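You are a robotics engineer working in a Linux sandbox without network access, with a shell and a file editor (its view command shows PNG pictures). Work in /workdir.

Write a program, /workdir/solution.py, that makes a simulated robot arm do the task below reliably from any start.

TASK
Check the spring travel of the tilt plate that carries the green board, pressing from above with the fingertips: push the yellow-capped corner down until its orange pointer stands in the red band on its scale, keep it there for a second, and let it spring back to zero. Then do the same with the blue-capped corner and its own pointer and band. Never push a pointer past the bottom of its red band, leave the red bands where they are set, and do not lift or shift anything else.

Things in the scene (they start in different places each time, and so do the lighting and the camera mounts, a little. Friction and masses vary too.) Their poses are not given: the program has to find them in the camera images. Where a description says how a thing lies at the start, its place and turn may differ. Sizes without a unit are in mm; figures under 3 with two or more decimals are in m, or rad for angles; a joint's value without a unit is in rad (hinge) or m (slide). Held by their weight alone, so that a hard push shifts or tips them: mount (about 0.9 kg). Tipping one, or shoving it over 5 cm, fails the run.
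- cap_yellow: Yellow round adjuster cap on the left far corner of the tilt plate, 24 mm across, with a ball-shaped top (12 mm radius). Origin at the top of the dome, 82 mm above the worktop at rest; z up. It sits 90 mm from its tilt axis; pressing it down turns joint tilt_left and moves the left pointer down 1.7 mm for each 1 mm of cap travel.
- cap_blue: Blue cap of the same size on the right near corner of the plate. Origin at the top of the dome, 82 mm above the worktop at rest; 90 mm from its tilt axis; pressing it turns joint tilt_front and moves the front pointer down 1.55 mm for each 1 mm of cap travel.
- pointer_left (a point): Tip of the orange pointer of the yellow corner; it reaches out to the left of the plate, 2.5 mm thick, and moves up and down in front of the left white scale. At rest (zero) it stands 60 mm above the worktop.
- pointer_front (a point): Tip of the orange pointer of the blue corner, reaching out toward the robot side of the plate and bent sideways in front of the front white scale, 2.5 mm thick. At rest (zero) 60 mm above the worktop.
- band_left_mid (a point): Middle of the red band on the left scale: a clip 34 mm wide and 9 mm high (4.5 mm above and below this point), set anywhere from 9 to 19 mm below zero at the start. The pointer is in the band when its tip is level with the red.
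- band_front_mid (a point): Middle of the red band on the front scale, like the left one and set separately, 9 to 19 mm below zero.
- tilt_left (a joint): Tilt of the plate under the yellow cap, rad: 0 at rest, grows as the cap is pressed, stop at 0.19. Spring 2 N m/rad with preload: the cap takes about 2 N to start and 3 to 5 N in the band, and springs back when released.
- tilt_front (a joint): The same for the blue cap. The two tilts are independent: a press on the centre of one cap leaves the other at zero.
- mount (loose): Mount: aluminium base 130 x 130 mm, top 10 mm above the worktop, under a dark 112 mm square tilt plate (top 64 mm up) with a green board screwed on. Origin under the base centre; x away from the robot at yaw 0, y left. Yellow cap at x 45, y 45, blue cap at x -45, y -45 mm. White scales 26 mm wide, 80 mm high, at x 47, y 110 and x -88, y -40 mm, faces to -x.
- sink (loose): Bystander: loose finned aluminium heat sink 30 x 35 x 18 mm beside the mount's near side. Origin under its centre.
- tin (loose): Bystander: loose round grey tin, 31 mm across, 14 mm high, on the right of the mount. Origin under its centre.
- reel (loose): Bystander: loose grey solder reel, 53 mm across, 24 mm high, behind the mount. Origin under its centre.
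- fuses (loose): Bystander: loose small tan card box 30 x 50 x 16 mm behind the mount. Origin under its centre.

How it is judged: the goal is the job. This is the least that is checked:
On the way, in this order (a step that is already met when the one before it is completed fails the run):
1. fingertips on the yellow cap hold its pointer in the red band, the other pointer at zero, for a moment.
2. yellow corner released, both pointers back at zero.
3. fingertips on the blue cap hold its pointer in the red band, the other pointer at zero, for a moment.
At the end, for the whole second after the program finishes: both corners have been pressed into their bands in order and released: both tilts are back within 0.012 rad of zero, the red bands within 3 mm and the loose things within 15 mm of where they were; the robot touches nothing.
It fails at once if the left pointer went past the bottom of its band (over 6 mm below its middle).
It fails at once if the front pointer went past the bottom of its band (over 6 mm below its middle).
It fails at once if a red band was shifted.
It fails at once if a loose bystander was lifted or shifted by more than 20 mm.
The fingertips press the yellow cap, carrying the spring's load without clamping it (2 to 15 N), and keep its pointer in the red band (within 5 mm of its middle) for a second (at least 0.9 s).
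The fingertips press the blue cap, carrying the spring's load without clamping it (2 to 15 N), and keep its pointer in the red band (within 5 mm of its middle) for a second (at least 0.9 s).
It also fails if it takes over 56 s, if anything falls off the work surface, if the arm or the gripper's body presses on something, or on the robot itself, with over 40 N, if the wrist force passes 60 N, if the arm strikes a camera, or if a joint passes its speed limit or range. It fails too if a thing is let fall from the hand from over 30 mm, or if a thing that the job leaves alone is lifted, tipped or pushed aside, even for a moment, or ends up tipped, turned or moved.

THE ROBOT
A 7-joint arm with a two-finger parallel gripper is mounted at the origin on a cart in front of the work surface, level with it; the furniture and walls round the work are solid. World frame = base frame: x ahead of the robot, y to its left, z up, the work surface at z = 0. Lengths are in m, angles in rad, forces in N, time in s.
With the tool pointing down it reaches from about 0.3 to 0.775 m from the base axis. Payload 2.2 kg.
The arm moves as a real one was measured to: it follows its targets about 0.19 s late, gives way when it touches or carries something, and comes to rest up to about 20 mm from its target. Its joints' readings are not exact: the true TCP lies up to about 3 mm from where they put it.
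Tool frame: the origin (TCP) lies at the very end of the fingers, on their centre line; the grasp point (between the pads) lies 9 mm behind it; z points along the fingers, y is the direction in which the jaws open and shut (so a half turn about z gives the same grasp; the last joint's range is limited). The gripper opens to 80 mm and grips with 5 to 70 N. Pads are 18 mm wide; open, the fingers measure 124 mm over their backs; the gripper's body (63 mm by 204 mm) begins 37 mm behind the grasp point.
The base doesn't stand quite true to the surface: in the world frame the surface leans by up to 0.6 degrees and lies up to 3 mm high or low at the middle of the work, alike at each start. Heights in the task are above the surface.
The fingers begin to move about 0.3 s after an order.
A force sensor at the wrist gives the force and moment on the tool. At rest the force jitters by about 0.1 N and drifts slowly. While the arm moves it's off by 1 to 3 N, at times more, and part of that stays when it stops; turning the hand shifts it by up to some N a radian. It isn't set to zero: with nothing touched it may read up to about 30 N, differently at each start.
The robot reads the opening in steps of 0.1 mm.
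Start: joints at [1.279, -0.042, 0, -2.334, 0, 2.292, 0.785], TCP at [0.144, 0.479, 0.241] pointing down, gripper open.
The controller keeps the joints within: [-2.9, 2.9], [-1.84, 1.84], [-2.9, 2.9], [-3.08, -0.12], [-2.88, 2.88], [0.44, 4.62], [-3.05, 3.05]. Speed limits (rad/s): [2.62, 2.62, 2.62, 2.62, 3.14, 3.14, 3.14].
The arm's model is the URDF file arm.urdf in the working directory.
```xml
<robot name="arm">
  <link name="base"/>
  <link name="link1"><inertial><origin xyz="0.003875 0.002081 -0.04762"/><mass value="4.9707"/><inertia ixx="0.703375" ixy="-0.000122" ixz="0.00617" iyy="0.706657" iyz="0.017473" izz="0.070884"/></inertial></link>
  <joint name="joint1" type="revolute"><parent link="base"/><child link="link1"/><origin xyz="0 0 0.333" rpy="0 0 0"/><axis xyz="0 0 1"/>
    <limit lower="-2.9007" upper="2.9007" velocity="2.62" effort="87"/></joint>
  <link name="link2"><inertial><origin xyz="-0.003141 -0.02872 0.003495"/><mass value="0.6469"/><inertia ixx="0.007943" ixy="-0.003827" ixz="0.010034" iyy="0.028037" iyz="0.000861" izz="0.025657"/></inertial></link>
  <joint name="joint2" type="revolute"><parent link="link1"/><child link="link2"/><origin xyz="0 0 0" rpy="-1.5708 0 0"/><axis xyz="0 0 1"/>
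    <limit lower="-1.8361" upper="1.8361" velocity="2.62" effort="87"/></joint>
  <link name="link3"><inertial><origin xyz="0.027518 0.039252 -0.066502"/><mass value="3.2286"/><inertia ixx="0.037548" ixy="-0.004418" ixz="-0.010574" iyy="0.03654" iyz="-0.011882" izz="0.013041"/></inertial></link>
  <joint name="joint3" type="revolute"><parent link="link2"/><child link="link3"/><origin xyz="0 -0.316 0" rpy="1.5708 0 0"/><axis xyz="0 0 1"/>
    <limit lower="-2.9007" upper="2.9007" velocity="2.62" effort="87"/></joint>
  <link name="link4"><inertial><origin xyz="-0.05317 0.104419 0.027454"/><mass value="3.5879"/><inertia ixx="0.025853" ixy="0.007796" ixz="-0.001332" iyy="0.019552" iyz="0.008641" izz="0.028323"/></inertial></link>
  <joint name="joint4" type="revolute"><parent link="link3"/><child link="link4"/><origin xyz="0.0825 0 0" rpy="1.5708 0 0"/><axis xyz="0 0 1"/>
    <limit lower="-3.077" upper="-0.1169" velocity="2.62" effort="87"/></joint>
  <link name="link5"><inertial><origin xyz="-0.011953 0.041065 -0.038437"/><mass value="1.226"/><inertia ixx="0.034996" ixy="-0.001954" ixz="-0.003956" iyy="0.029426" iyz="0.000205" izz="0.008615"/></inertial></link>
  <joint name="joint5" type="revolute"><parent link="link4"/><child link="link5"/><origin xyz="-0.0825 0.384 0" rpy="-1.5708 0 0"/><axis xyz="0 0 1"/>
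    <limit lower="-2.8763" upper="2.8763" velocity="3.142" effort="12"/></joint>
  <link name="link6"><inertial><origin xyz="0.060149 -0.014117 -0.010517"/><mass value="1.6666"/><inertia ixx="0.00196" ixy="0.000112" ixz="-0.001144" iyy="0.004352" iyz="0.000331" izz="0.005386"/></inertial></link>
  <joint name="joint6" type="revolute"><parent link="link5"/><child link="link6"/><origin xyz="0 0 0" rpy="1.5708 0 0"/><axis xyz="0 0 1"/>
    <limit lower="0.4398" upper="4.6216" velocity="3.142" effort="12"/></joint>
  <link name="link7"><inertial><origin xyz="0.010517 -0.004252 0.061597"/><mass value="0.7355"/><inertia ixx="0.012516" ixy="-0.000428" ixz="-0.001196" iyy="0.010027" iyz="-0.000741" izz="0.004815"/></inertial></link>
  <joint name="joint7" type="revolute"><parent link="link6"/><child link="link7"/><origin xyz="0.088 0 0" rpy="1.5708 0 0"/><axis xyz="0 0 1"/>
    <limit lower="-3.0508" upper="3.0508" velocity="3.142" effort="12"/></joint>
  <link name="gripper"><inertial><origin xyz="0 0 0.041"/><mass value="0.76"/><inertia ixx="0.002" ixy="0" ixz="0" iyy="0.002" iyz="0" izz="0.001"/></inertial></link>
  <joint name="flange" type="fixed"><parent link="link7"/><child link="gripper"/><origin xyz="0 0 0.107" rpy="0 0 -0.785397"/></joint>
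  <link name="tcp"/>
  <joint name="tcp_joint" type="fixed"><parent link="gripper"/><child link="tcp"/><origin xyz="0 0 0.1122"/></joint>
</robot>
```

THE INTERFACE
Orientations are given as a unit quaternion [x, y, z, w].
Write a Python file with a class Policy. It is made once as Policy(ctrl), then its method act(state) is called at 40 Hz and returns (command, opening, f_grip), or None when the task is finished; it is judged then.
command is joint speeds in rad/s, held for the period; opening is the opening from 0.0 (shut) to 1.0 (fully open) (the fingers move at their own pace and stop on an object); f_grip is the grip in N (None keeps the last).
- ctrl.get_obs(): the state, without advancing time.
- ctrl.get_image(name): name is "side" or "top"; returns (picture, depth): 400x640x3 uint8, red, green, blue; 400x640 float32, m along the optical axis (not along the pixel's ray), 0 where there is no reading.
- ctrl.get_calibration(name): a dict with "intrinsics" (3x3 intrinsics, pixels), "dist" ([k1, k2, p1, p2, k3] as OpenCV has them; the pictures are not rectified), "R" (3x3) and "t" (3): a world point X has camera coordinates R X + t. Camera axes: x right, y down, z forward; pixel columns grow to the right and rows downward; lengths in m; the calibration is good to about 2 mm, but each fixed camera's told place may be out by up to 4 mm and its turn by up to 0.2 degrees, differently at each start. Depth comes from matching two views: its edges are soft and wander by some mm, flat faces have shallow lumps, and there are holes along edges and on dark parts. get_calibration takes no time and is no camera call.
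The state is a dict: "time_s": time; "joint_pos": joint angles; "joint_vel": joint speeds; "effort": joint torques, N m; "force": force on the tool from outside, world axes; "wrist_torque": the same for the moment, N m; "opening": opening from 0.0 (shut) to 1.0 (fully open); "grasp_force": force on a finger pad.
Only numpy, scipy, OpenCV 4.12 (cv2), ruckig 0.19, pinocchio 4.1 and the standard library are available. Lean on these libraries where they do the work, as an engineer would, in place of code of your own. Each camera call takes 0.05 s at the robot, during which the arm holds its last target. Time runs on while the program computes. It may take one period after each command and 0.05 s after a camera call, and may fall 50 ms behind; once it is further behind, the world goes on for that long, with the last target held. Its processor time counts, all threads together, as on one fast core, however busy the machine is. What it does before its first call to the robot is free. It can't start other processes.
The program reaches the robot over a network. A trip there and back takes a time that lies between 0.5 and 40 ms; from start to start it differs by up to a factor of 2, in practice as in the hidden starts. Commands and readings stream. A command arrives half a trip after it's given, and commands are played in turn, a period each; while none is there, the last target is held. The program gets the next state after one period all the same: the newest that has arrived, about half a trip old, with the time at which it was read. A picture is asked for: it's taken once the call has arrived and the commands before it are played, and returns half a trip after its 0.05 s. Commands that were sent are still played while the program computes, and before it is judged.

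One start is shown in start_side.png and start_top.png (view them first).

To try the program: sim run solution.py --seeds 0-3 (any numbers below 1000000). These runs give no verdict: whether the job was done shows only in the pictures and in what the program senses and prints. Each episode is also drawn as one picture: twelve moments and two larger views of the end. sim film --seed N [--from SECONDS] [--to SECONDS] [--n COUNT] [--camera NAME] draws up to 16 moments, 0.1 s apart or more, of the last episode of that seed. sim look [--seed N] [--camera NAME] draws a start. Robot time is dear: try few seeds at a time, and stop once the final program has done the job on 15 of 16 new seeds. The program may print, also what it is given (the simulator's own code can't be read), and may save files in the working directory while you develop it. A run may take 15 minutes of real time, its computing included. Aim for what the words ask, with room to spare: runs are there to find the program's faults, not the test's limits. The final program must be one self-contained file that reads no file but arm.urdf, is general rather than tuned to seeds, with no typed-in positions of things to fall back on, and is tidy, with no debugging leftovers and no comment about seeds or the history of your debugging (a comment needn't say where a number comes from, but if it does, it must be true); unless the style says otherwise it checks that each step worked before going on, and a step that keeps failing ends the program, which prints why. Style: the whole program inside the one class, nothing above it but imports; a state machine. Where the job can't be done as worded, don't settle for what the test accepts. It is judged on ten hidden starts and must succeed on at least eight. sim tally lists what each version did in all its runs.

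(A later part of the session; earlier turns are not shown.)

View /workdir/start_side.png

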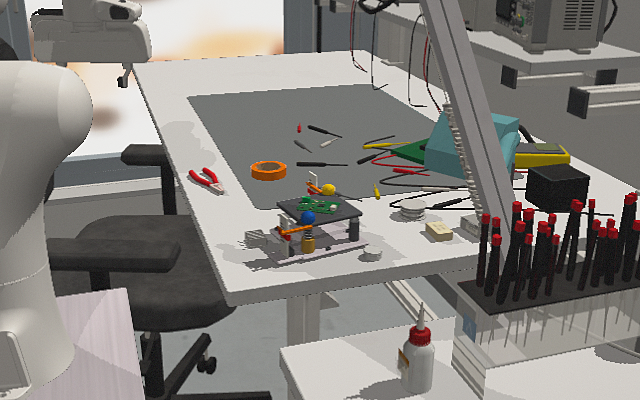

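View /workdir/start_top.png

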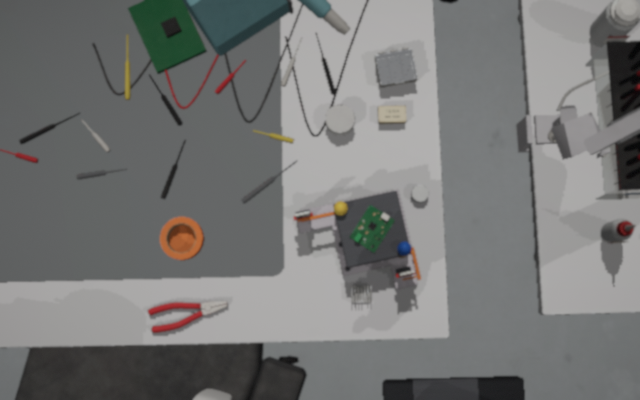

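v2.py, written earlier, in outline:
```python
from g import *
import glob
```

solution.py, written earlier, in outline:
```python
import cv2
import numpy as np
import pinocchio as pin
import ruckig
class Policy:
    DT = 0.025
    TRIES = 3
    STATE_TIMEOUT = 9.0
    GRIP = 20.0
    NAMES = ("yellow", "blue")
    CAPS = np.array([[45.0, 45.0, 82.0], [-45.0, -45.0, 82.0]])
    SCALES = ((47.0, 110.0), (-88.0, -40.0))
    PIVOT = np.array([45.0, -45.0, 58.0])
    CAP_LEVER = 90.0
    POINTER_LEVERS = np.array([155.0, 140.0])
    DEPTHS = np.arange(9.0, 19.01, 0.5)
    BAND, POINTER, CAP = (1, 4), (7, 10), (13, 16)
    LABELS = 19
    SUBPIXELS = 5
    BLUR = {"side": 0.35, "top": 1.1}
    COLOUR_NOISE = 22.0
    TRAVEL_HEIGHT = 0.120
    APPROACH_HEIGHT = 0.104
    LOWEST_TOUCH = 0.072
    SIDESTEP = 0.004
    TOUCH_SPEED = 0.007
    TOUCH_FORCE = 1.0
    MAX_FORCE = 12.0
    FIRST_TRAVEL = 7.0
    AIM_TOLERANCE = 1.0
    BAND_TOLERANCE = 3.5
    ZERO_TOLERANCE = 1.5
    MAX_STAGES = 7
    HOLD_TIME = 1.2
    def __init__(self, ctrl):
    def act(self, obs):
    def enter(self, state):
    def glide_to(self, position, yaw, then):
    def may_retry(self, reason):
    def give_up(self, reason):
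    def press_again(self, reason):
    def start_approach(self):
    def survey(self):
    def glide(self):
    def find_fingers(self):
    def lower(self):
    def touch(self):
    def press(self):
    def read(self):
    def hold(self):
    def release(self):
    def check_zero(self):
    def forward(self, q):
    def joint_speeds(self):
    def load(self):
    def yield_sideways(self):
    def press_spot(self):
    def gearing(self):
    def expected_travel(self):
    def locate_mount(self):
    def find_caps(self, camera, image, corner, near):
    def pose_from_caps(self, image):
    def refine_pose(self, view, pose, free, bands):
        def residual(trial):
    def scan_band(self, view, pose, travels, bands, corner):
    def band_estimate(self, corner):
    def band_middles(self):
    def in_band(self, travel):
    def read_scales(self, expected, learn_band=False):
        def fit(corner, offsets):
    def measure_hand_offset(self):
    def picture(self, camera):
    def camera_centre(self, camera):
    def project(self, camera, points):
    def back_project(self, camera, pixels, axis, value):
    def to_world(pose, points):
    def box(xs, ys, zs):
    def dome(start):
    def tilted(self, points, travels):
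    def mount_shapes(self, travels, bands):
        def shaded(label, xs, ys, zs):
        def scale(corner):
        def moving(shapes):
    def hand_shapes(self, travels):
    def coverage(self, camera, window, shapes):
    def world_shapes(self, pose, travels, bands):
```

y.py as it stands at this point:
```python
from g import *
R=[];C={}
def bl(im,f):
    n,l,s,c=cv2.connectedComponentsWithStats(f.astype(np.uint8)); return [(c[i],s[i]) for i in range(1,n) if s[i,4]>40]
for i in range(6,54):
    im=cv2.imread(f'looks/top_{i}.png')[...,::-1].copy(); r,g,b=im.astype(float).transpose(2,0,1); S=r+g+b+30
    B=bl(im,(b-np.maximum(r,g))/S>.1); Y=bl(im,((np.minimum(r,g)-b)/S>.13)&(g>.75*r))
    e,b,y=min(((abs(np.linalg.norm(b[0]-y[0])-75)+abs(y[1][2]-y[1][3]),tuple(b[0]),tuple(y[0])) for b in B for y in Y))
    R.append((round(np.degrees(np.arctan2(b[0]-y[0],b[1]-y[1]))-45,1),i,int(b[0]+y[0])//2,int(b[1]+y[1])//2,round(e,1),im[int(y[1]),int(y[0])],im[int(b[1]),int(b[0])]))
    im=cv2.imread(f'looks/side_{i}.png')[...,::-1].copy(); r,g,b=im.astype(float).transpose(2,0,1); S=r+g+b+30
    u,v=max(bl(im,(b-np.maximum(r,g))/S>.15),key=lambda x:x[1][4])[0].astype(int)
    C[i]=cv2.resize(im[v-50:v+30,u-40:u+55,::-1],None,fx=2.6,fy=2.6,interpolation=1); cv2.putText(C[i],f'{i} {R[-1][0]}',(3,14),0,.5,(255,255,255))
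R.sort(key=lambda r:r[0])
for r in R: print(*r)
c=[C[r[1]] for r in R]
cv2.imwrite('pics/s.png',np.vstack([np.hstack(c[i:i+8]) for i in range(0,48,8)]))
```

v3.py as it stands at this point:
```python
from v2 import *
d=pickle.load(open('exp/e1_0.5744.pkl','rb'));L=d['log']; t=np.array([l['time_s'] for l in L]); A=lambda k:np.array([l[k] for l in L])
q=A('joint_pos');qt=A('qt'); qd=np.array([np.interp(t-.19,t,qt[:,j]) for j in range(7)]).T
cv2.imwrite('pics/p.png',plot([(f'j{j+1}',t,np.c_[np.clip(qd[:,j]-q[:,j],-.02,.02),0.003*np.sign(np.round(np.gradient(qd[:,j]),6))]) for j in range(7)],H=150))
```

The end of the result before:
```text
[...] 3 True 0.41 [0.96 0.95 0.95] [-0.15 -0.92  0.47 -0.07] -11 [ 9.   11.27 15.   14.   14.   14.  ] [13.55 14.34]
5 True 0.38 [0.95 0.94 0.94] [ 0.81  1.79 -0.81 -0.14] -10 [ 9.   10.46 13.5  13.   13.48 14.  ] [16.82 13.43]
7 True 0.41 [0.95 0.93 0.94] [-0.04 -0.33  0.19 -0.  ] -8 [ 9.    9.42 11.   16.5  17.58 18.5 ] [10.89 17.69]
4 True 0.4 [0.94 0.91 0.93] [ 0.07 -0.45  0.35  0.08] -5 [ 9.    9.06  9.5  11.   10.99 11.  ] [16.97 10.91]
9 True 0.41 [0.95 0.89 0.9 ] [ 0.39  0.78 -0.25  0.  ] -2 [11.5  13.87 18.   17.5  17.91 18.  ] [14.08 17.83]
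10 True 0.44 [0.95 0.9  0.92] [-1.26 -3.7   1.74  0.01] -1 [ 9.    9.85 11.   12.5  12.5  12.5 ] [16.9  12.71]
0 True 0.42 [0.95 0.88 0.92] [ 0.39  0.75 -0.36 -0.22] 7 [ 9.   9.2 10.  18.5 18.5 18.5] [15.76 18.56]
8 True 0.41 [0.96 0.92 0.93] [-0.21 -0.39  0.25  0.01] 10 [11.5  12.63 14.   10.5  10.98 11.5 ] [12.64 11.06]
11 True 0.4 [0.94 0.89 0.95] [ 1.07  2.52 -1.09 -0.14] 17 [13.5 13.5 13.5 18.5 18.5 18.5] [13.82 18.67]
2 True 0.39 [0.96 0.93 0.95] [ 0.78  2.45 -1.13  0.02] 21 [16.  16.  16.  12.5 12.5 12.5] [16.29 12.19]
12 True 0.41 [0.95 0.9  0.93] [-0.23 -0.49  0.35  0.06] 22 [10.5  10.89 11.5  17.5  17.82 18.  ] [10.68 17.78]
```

```bash
cd /workdir; mkdir -p log; cat > wrap.txt <<'E'


Base = Policy
import pickle
class Policy(Base):
    def __init__(s, ctrl):
        s.L=[]; s.R=[]; s.ims=[]; super().__init__(ctrl)
    def picture(s,c):
        im=super().picture(c); s.ims.append((c,s.now,s.state.__name__,im.astype(np.uint8))); return im
    def measure_hand_offset(s):
        o=super().measure_hand_offset(); s.padtcp=s.tcp.homogeneous; print('offset',o); return o
    def read_scales(s,e,learn_band=False):
        t=super().read_scales(e,learn_band)
        s.R.append(dict(im=len(s.ims)-1,t=t,e=e,corner=s.corner,tcp=s.tcp.homogeneous,touching=s.touching,costs=[c.copy() for c in s.band_costs],state=s.state.__name__))
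        print(f'{s.now:.1f} {s.state.__name__} c{s.corner} exp {e:.1f} got',None if t is None else t.round(2),'band',np.round(s.band_estimate(s.corner),1),'F',s.load().round(1))
        return t
    def act(s,o):
        r=super().act(o)
        s.L.append(dict(t=o['time_s'],p=s.tcp.translation.copy(),c=s.command.copy(),F=o['force'],state=s.state.__name__ if s.state else None,R=s.tcp.rotation.copy()))
        if s.state==s.glide and s.ticks==0 and s.after_glide==s.find_fingers: print('yaw',np.degrees(s.pose[3]).round(1),np.round([s.band_estimate(c) for c in(0,1)],1).ravel())
        if r is None: pickle.dump(dict(L=s.L,R=s.R,ims=s.ims,cal=s.cal,pose=s.pose,off=s.hand_offset,across=s.across,padtcp=s.padtcp),open(f'log/y{np.degrees(s.pose[3]):+06.2f}.pkl','wb'))
        return r
E
cat > show.py <<'E'
from v2 import *
import sys,pinocchio as pin
from solution import Policy
class C:
    def __init__(s,d): s.d=d
    def get_calibration(s,n): return s.d['cal'][n]
rows=[]
for f in sys.argv[1:]:
    d=pickle.load(open(f,'rb')); p=Policy(C(d)); p.pose=d['pose']; r=[]
    def cut(im,c,trav=None,b=None):
        ctr=p.project('side',p.to_world(p.pose,np.array([[[43,90,58]],[[-76,-48,58]]][c],float)))[0].astype(int); o=ctr-[18,18]; Z=8
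        a=cv2.resize(np.clip(im[o[1]:o[1]+36,o[0]:o[0]+36,::-1]*1.3,0,255).astype(np.uint8),None,fx=Z,fy=Z,interpolation=0)
        if trav is not None:
            sh=p.world_shapes(p.pose,trav,b)
            for l,P in sh:
                if l in(1,4,7,10): cv2.polylines(a,[cv2.convexHull(((p.project('side',P)-o+.5)*Z).astype(np.int32))],True,(255,255,0) if l<5 else (255,255,255))
            cv2.putText(a,f'{trav[c]:.1f} b{b[c]:.1f}',(3,15),0,.55,(0,255,0))
        return a
    p.band_costs=d['R'][-1]['costs']; b=p.band_middles()
    r.append(cut([x for x in d['ims'] if x[0]=='side'][0][3],0)); cv2.putText(r[0],f[4:-4],(3,15),0,.55,(0,255,0))
    for c in(0,1):
        RR=[x for x in d['R'] if x['corner']==c and x['touching']]
        if not RR: continue
        if c==0: r.append(cut(d['ims'][RR[0]['im']][3],0,RR[0]['t'],b))
        im=d['ims'][RR[-1]['im']][3]; r+=[cut(im,c),cut(im,c,RR[-1]['t'],b)]
    r+=[r[0]*0]*(6-len(r)); rows.append(np.hstack(r))
cv2.imwrite('pics/s.png',np.vstack(rows))
L=d['L']; A=lambda k:np.array([l[k] for l in L]); t=A('t'); m=t>5
cv2.imwrite('pics/p.png',plot([('z',t[m],np.c_[A('p')[m,2],A('c')[m,2]]),('err',t[m],np.clip(A('p')-A('c')[:,:3],-.012,.012)[m]),('F',t[m],(A('F')-A('F')[m][0])[m]),('tilt',t[m],np.degrees(A('R')[m,:2,2]))]))
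E
cat solution.py wrap.txt > dev.py; sim run dev.py --seeds 3,11,52; python3 show.py log/*
```

View /workdir/pics/s.png

View /workdir/pics/p.png

```text
seed 3: ran (35.94 s, 0.71 s of it while the program computed)
  peaks (forces smoothed over 0.04 s; joint_speed as a share of its limit): {'wrist_N': 5.47, 'joint_speed': 0.4}
  printed:
    yaw 7.3 [ 9.   9.2 10.  18.5 18.5 18.5]
    offset 0.000449203940602264
    11.9 read c0 exp 6.9 got [6.63 0.  ] band [9. 9. 9.] F [-0.3 -0.1  2.6]
    13.2 read c0 exp 8.9 got [8.86 0.  ] band [9. 9. 9.] F [-0.2  0.1  2.9]
    14.5 hold c0 exp 8.9 got [8.88 0.  ] band [9. 9. 9.] F [-0.3  0.1  2.9]
    yellow: pointer held 8.9 mm below zero, band at 9.0 mm, load 2.9 N
    17.8 check_zero c0 exp 0.0 got [0.5 0. ] band [9. 9. 9.] F [ 0.8  0.2 -0.1]
    26.7 read c1 exp 6.9 got [1.   6.45] band [18.5 18.5 18.5] F [-1.2 -0.4  3.2]
    29.4 read c1 exp 18.4 got [ 1.   17.63] band [18.5 18.5 18.5] F [-0.2  0.   4.7]
    30.6 hold c1 exp 17.7 got [ 1.   17.66] band [18.5 18.5 18.5] F [-0.3 -0.   4.8]
    blue: pointer held 17.7 mm below zero, band at 18.5 mm, load 4.8 N
    34.5 check_zero c1 exp 0.0 got [1. 0.] band [18.5 18.5 18.5] F [0.3 0.1 0. ]
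    Both corners checked.
seed 11: ran (38.7 s, 0.74 s of it while the program computed)
  peaks (forces smoothed over 0.04 s; joint_speed as a share of its limit): {'wrist_N': 5.15, 'joint_speed': 0.4}
  printed:
    yaw -12.8 [ 9.  14.3 19.  10.5 11.1 11.5]
    offset -0.0020473734894659963
    12.1 read c0 exp 6.9 got [5.62 0.  ] band [12.5 16.7 19. ] F [0.2 0.  3. ]
    14.2 read c0 exp 14.8 got [14.33  0.  ] band [14.5 17.6 19. ] F [-0.2  0.1  3.8]
    15.5 read c0 exp 16.8 got [16.6  0. ] band [15.5 17.7 19. ] F [-0.1  0.   4.5]
    16.5 read c0 exp 17.6 got [17.32  0.  ] band [16.  17.8 19. ] F [0.  0.2 4.6]
    17.7 hold c0 exp 17.3 got [17.35  0.  ] band [16.  17.8 19. ] F [-0.  -0.   4.5]
    yellow: pointer held 17.3 mm below zero, band at 17.8 mm, load 4.5 N
    21.7 check_zero c0 exp 0.0 got [0. 0.] band [16.  17.8 19. ] F [-0.3  0.1 -0.3]
    30.8 read c1 exp 6.9 got [-0.5   6.16] band [11.  11.3 11.5] F [-1.4 -0.6  3.2]
    32.6 read c1 exp 11.1 got [-0.5  10.85] band [11.  11.3 11.5] F [-0.3 -0.2  3.7]
    33.9 hold c1 exp 10.9 got [-0.5  10.86] band [11.  11.3 11.5] F [-0.2 -0.2  3.8]
    blue: pointer held 10.9 mm below zero, band at 11.3 mm, load 3.8 N
    37.4 check_zero c1 exp 0.0 got [0. 0.] band [11.  11.3 11.5] F [ 0.2 -0.  -0.2]
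    Both corners checked.
seed 52: ran (37.69 s, 0.71 s of it while the program computed)
  peaks (forces smoothed over 0.04 s; joint_speed as a share of its limit): {'wrist_N': 5.28, 'joint_speed': 0.4}
  printed:
    yaw -13.9 [ 9.  13.2 19.  17.5 17.5 18. ]
    offset 0.002832239947275972
    12.0 read c0 exp 6.8 got [5.57 0.  ] band [ 9.5 12.5 15.5] F [-0.4 -0.3  2.9]
    13.9 read c0 exp 11.8 got [12.06  0.  ] band [10.  11.6 13.5] F [-0.1  0.1  4. ]
    15.2 hold c0 exp 12.1 got [12.33  0.  ] band [10.  11.6 13.5] F [-0.1  0.   3.9]
    yellow: pointer held 12.3 mm below zero, band at 11.6 mm, load 3.9 N
    18.8 check_zero c0 exp 0.0 got [0.5 0. ] band [10.  11.6 13.5] F [ 0.  -0.2  0.1]
    27.7 read c1 exp 6.9 got [0.   6.37] band [17.5 17.5 18. ] F [-1.5 -0.6  3.4]
    30.1 read c1 exp 17.4 got [ 0.5  16.36] band [17.5 17.5 17.5] F [-0.3 -0.1  4.6]
    31.2 read c1 exp 17.4 got [ 0.5  17.41] band [17.5 17.5 17.5] F [-0.2 -0.2  4.4]
    32.4 hold c1 exp 17.4 got [ 0.5  17.42] band [17.5 17.5 17.5] F [-0.2 -0.1  4.5]
    blue: pointer held 17.4 mm below zero, band at 17.5 mm, load 4.5 N
    36.3 check_zero c1 exp 0.0 got [0.5 0. ] band [17.5 17.5 17.5] F [ 0.   0.5 -0.3]
    Both corners checked.
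seed 3 drawn, picture: /workdir/pics/film_19_3.png
seed 11 drawn, picture: /workdir/pics/film_19_11.png
seed 52 drawn, picture: /workdir/pics/film_19_52.png
3 run
```

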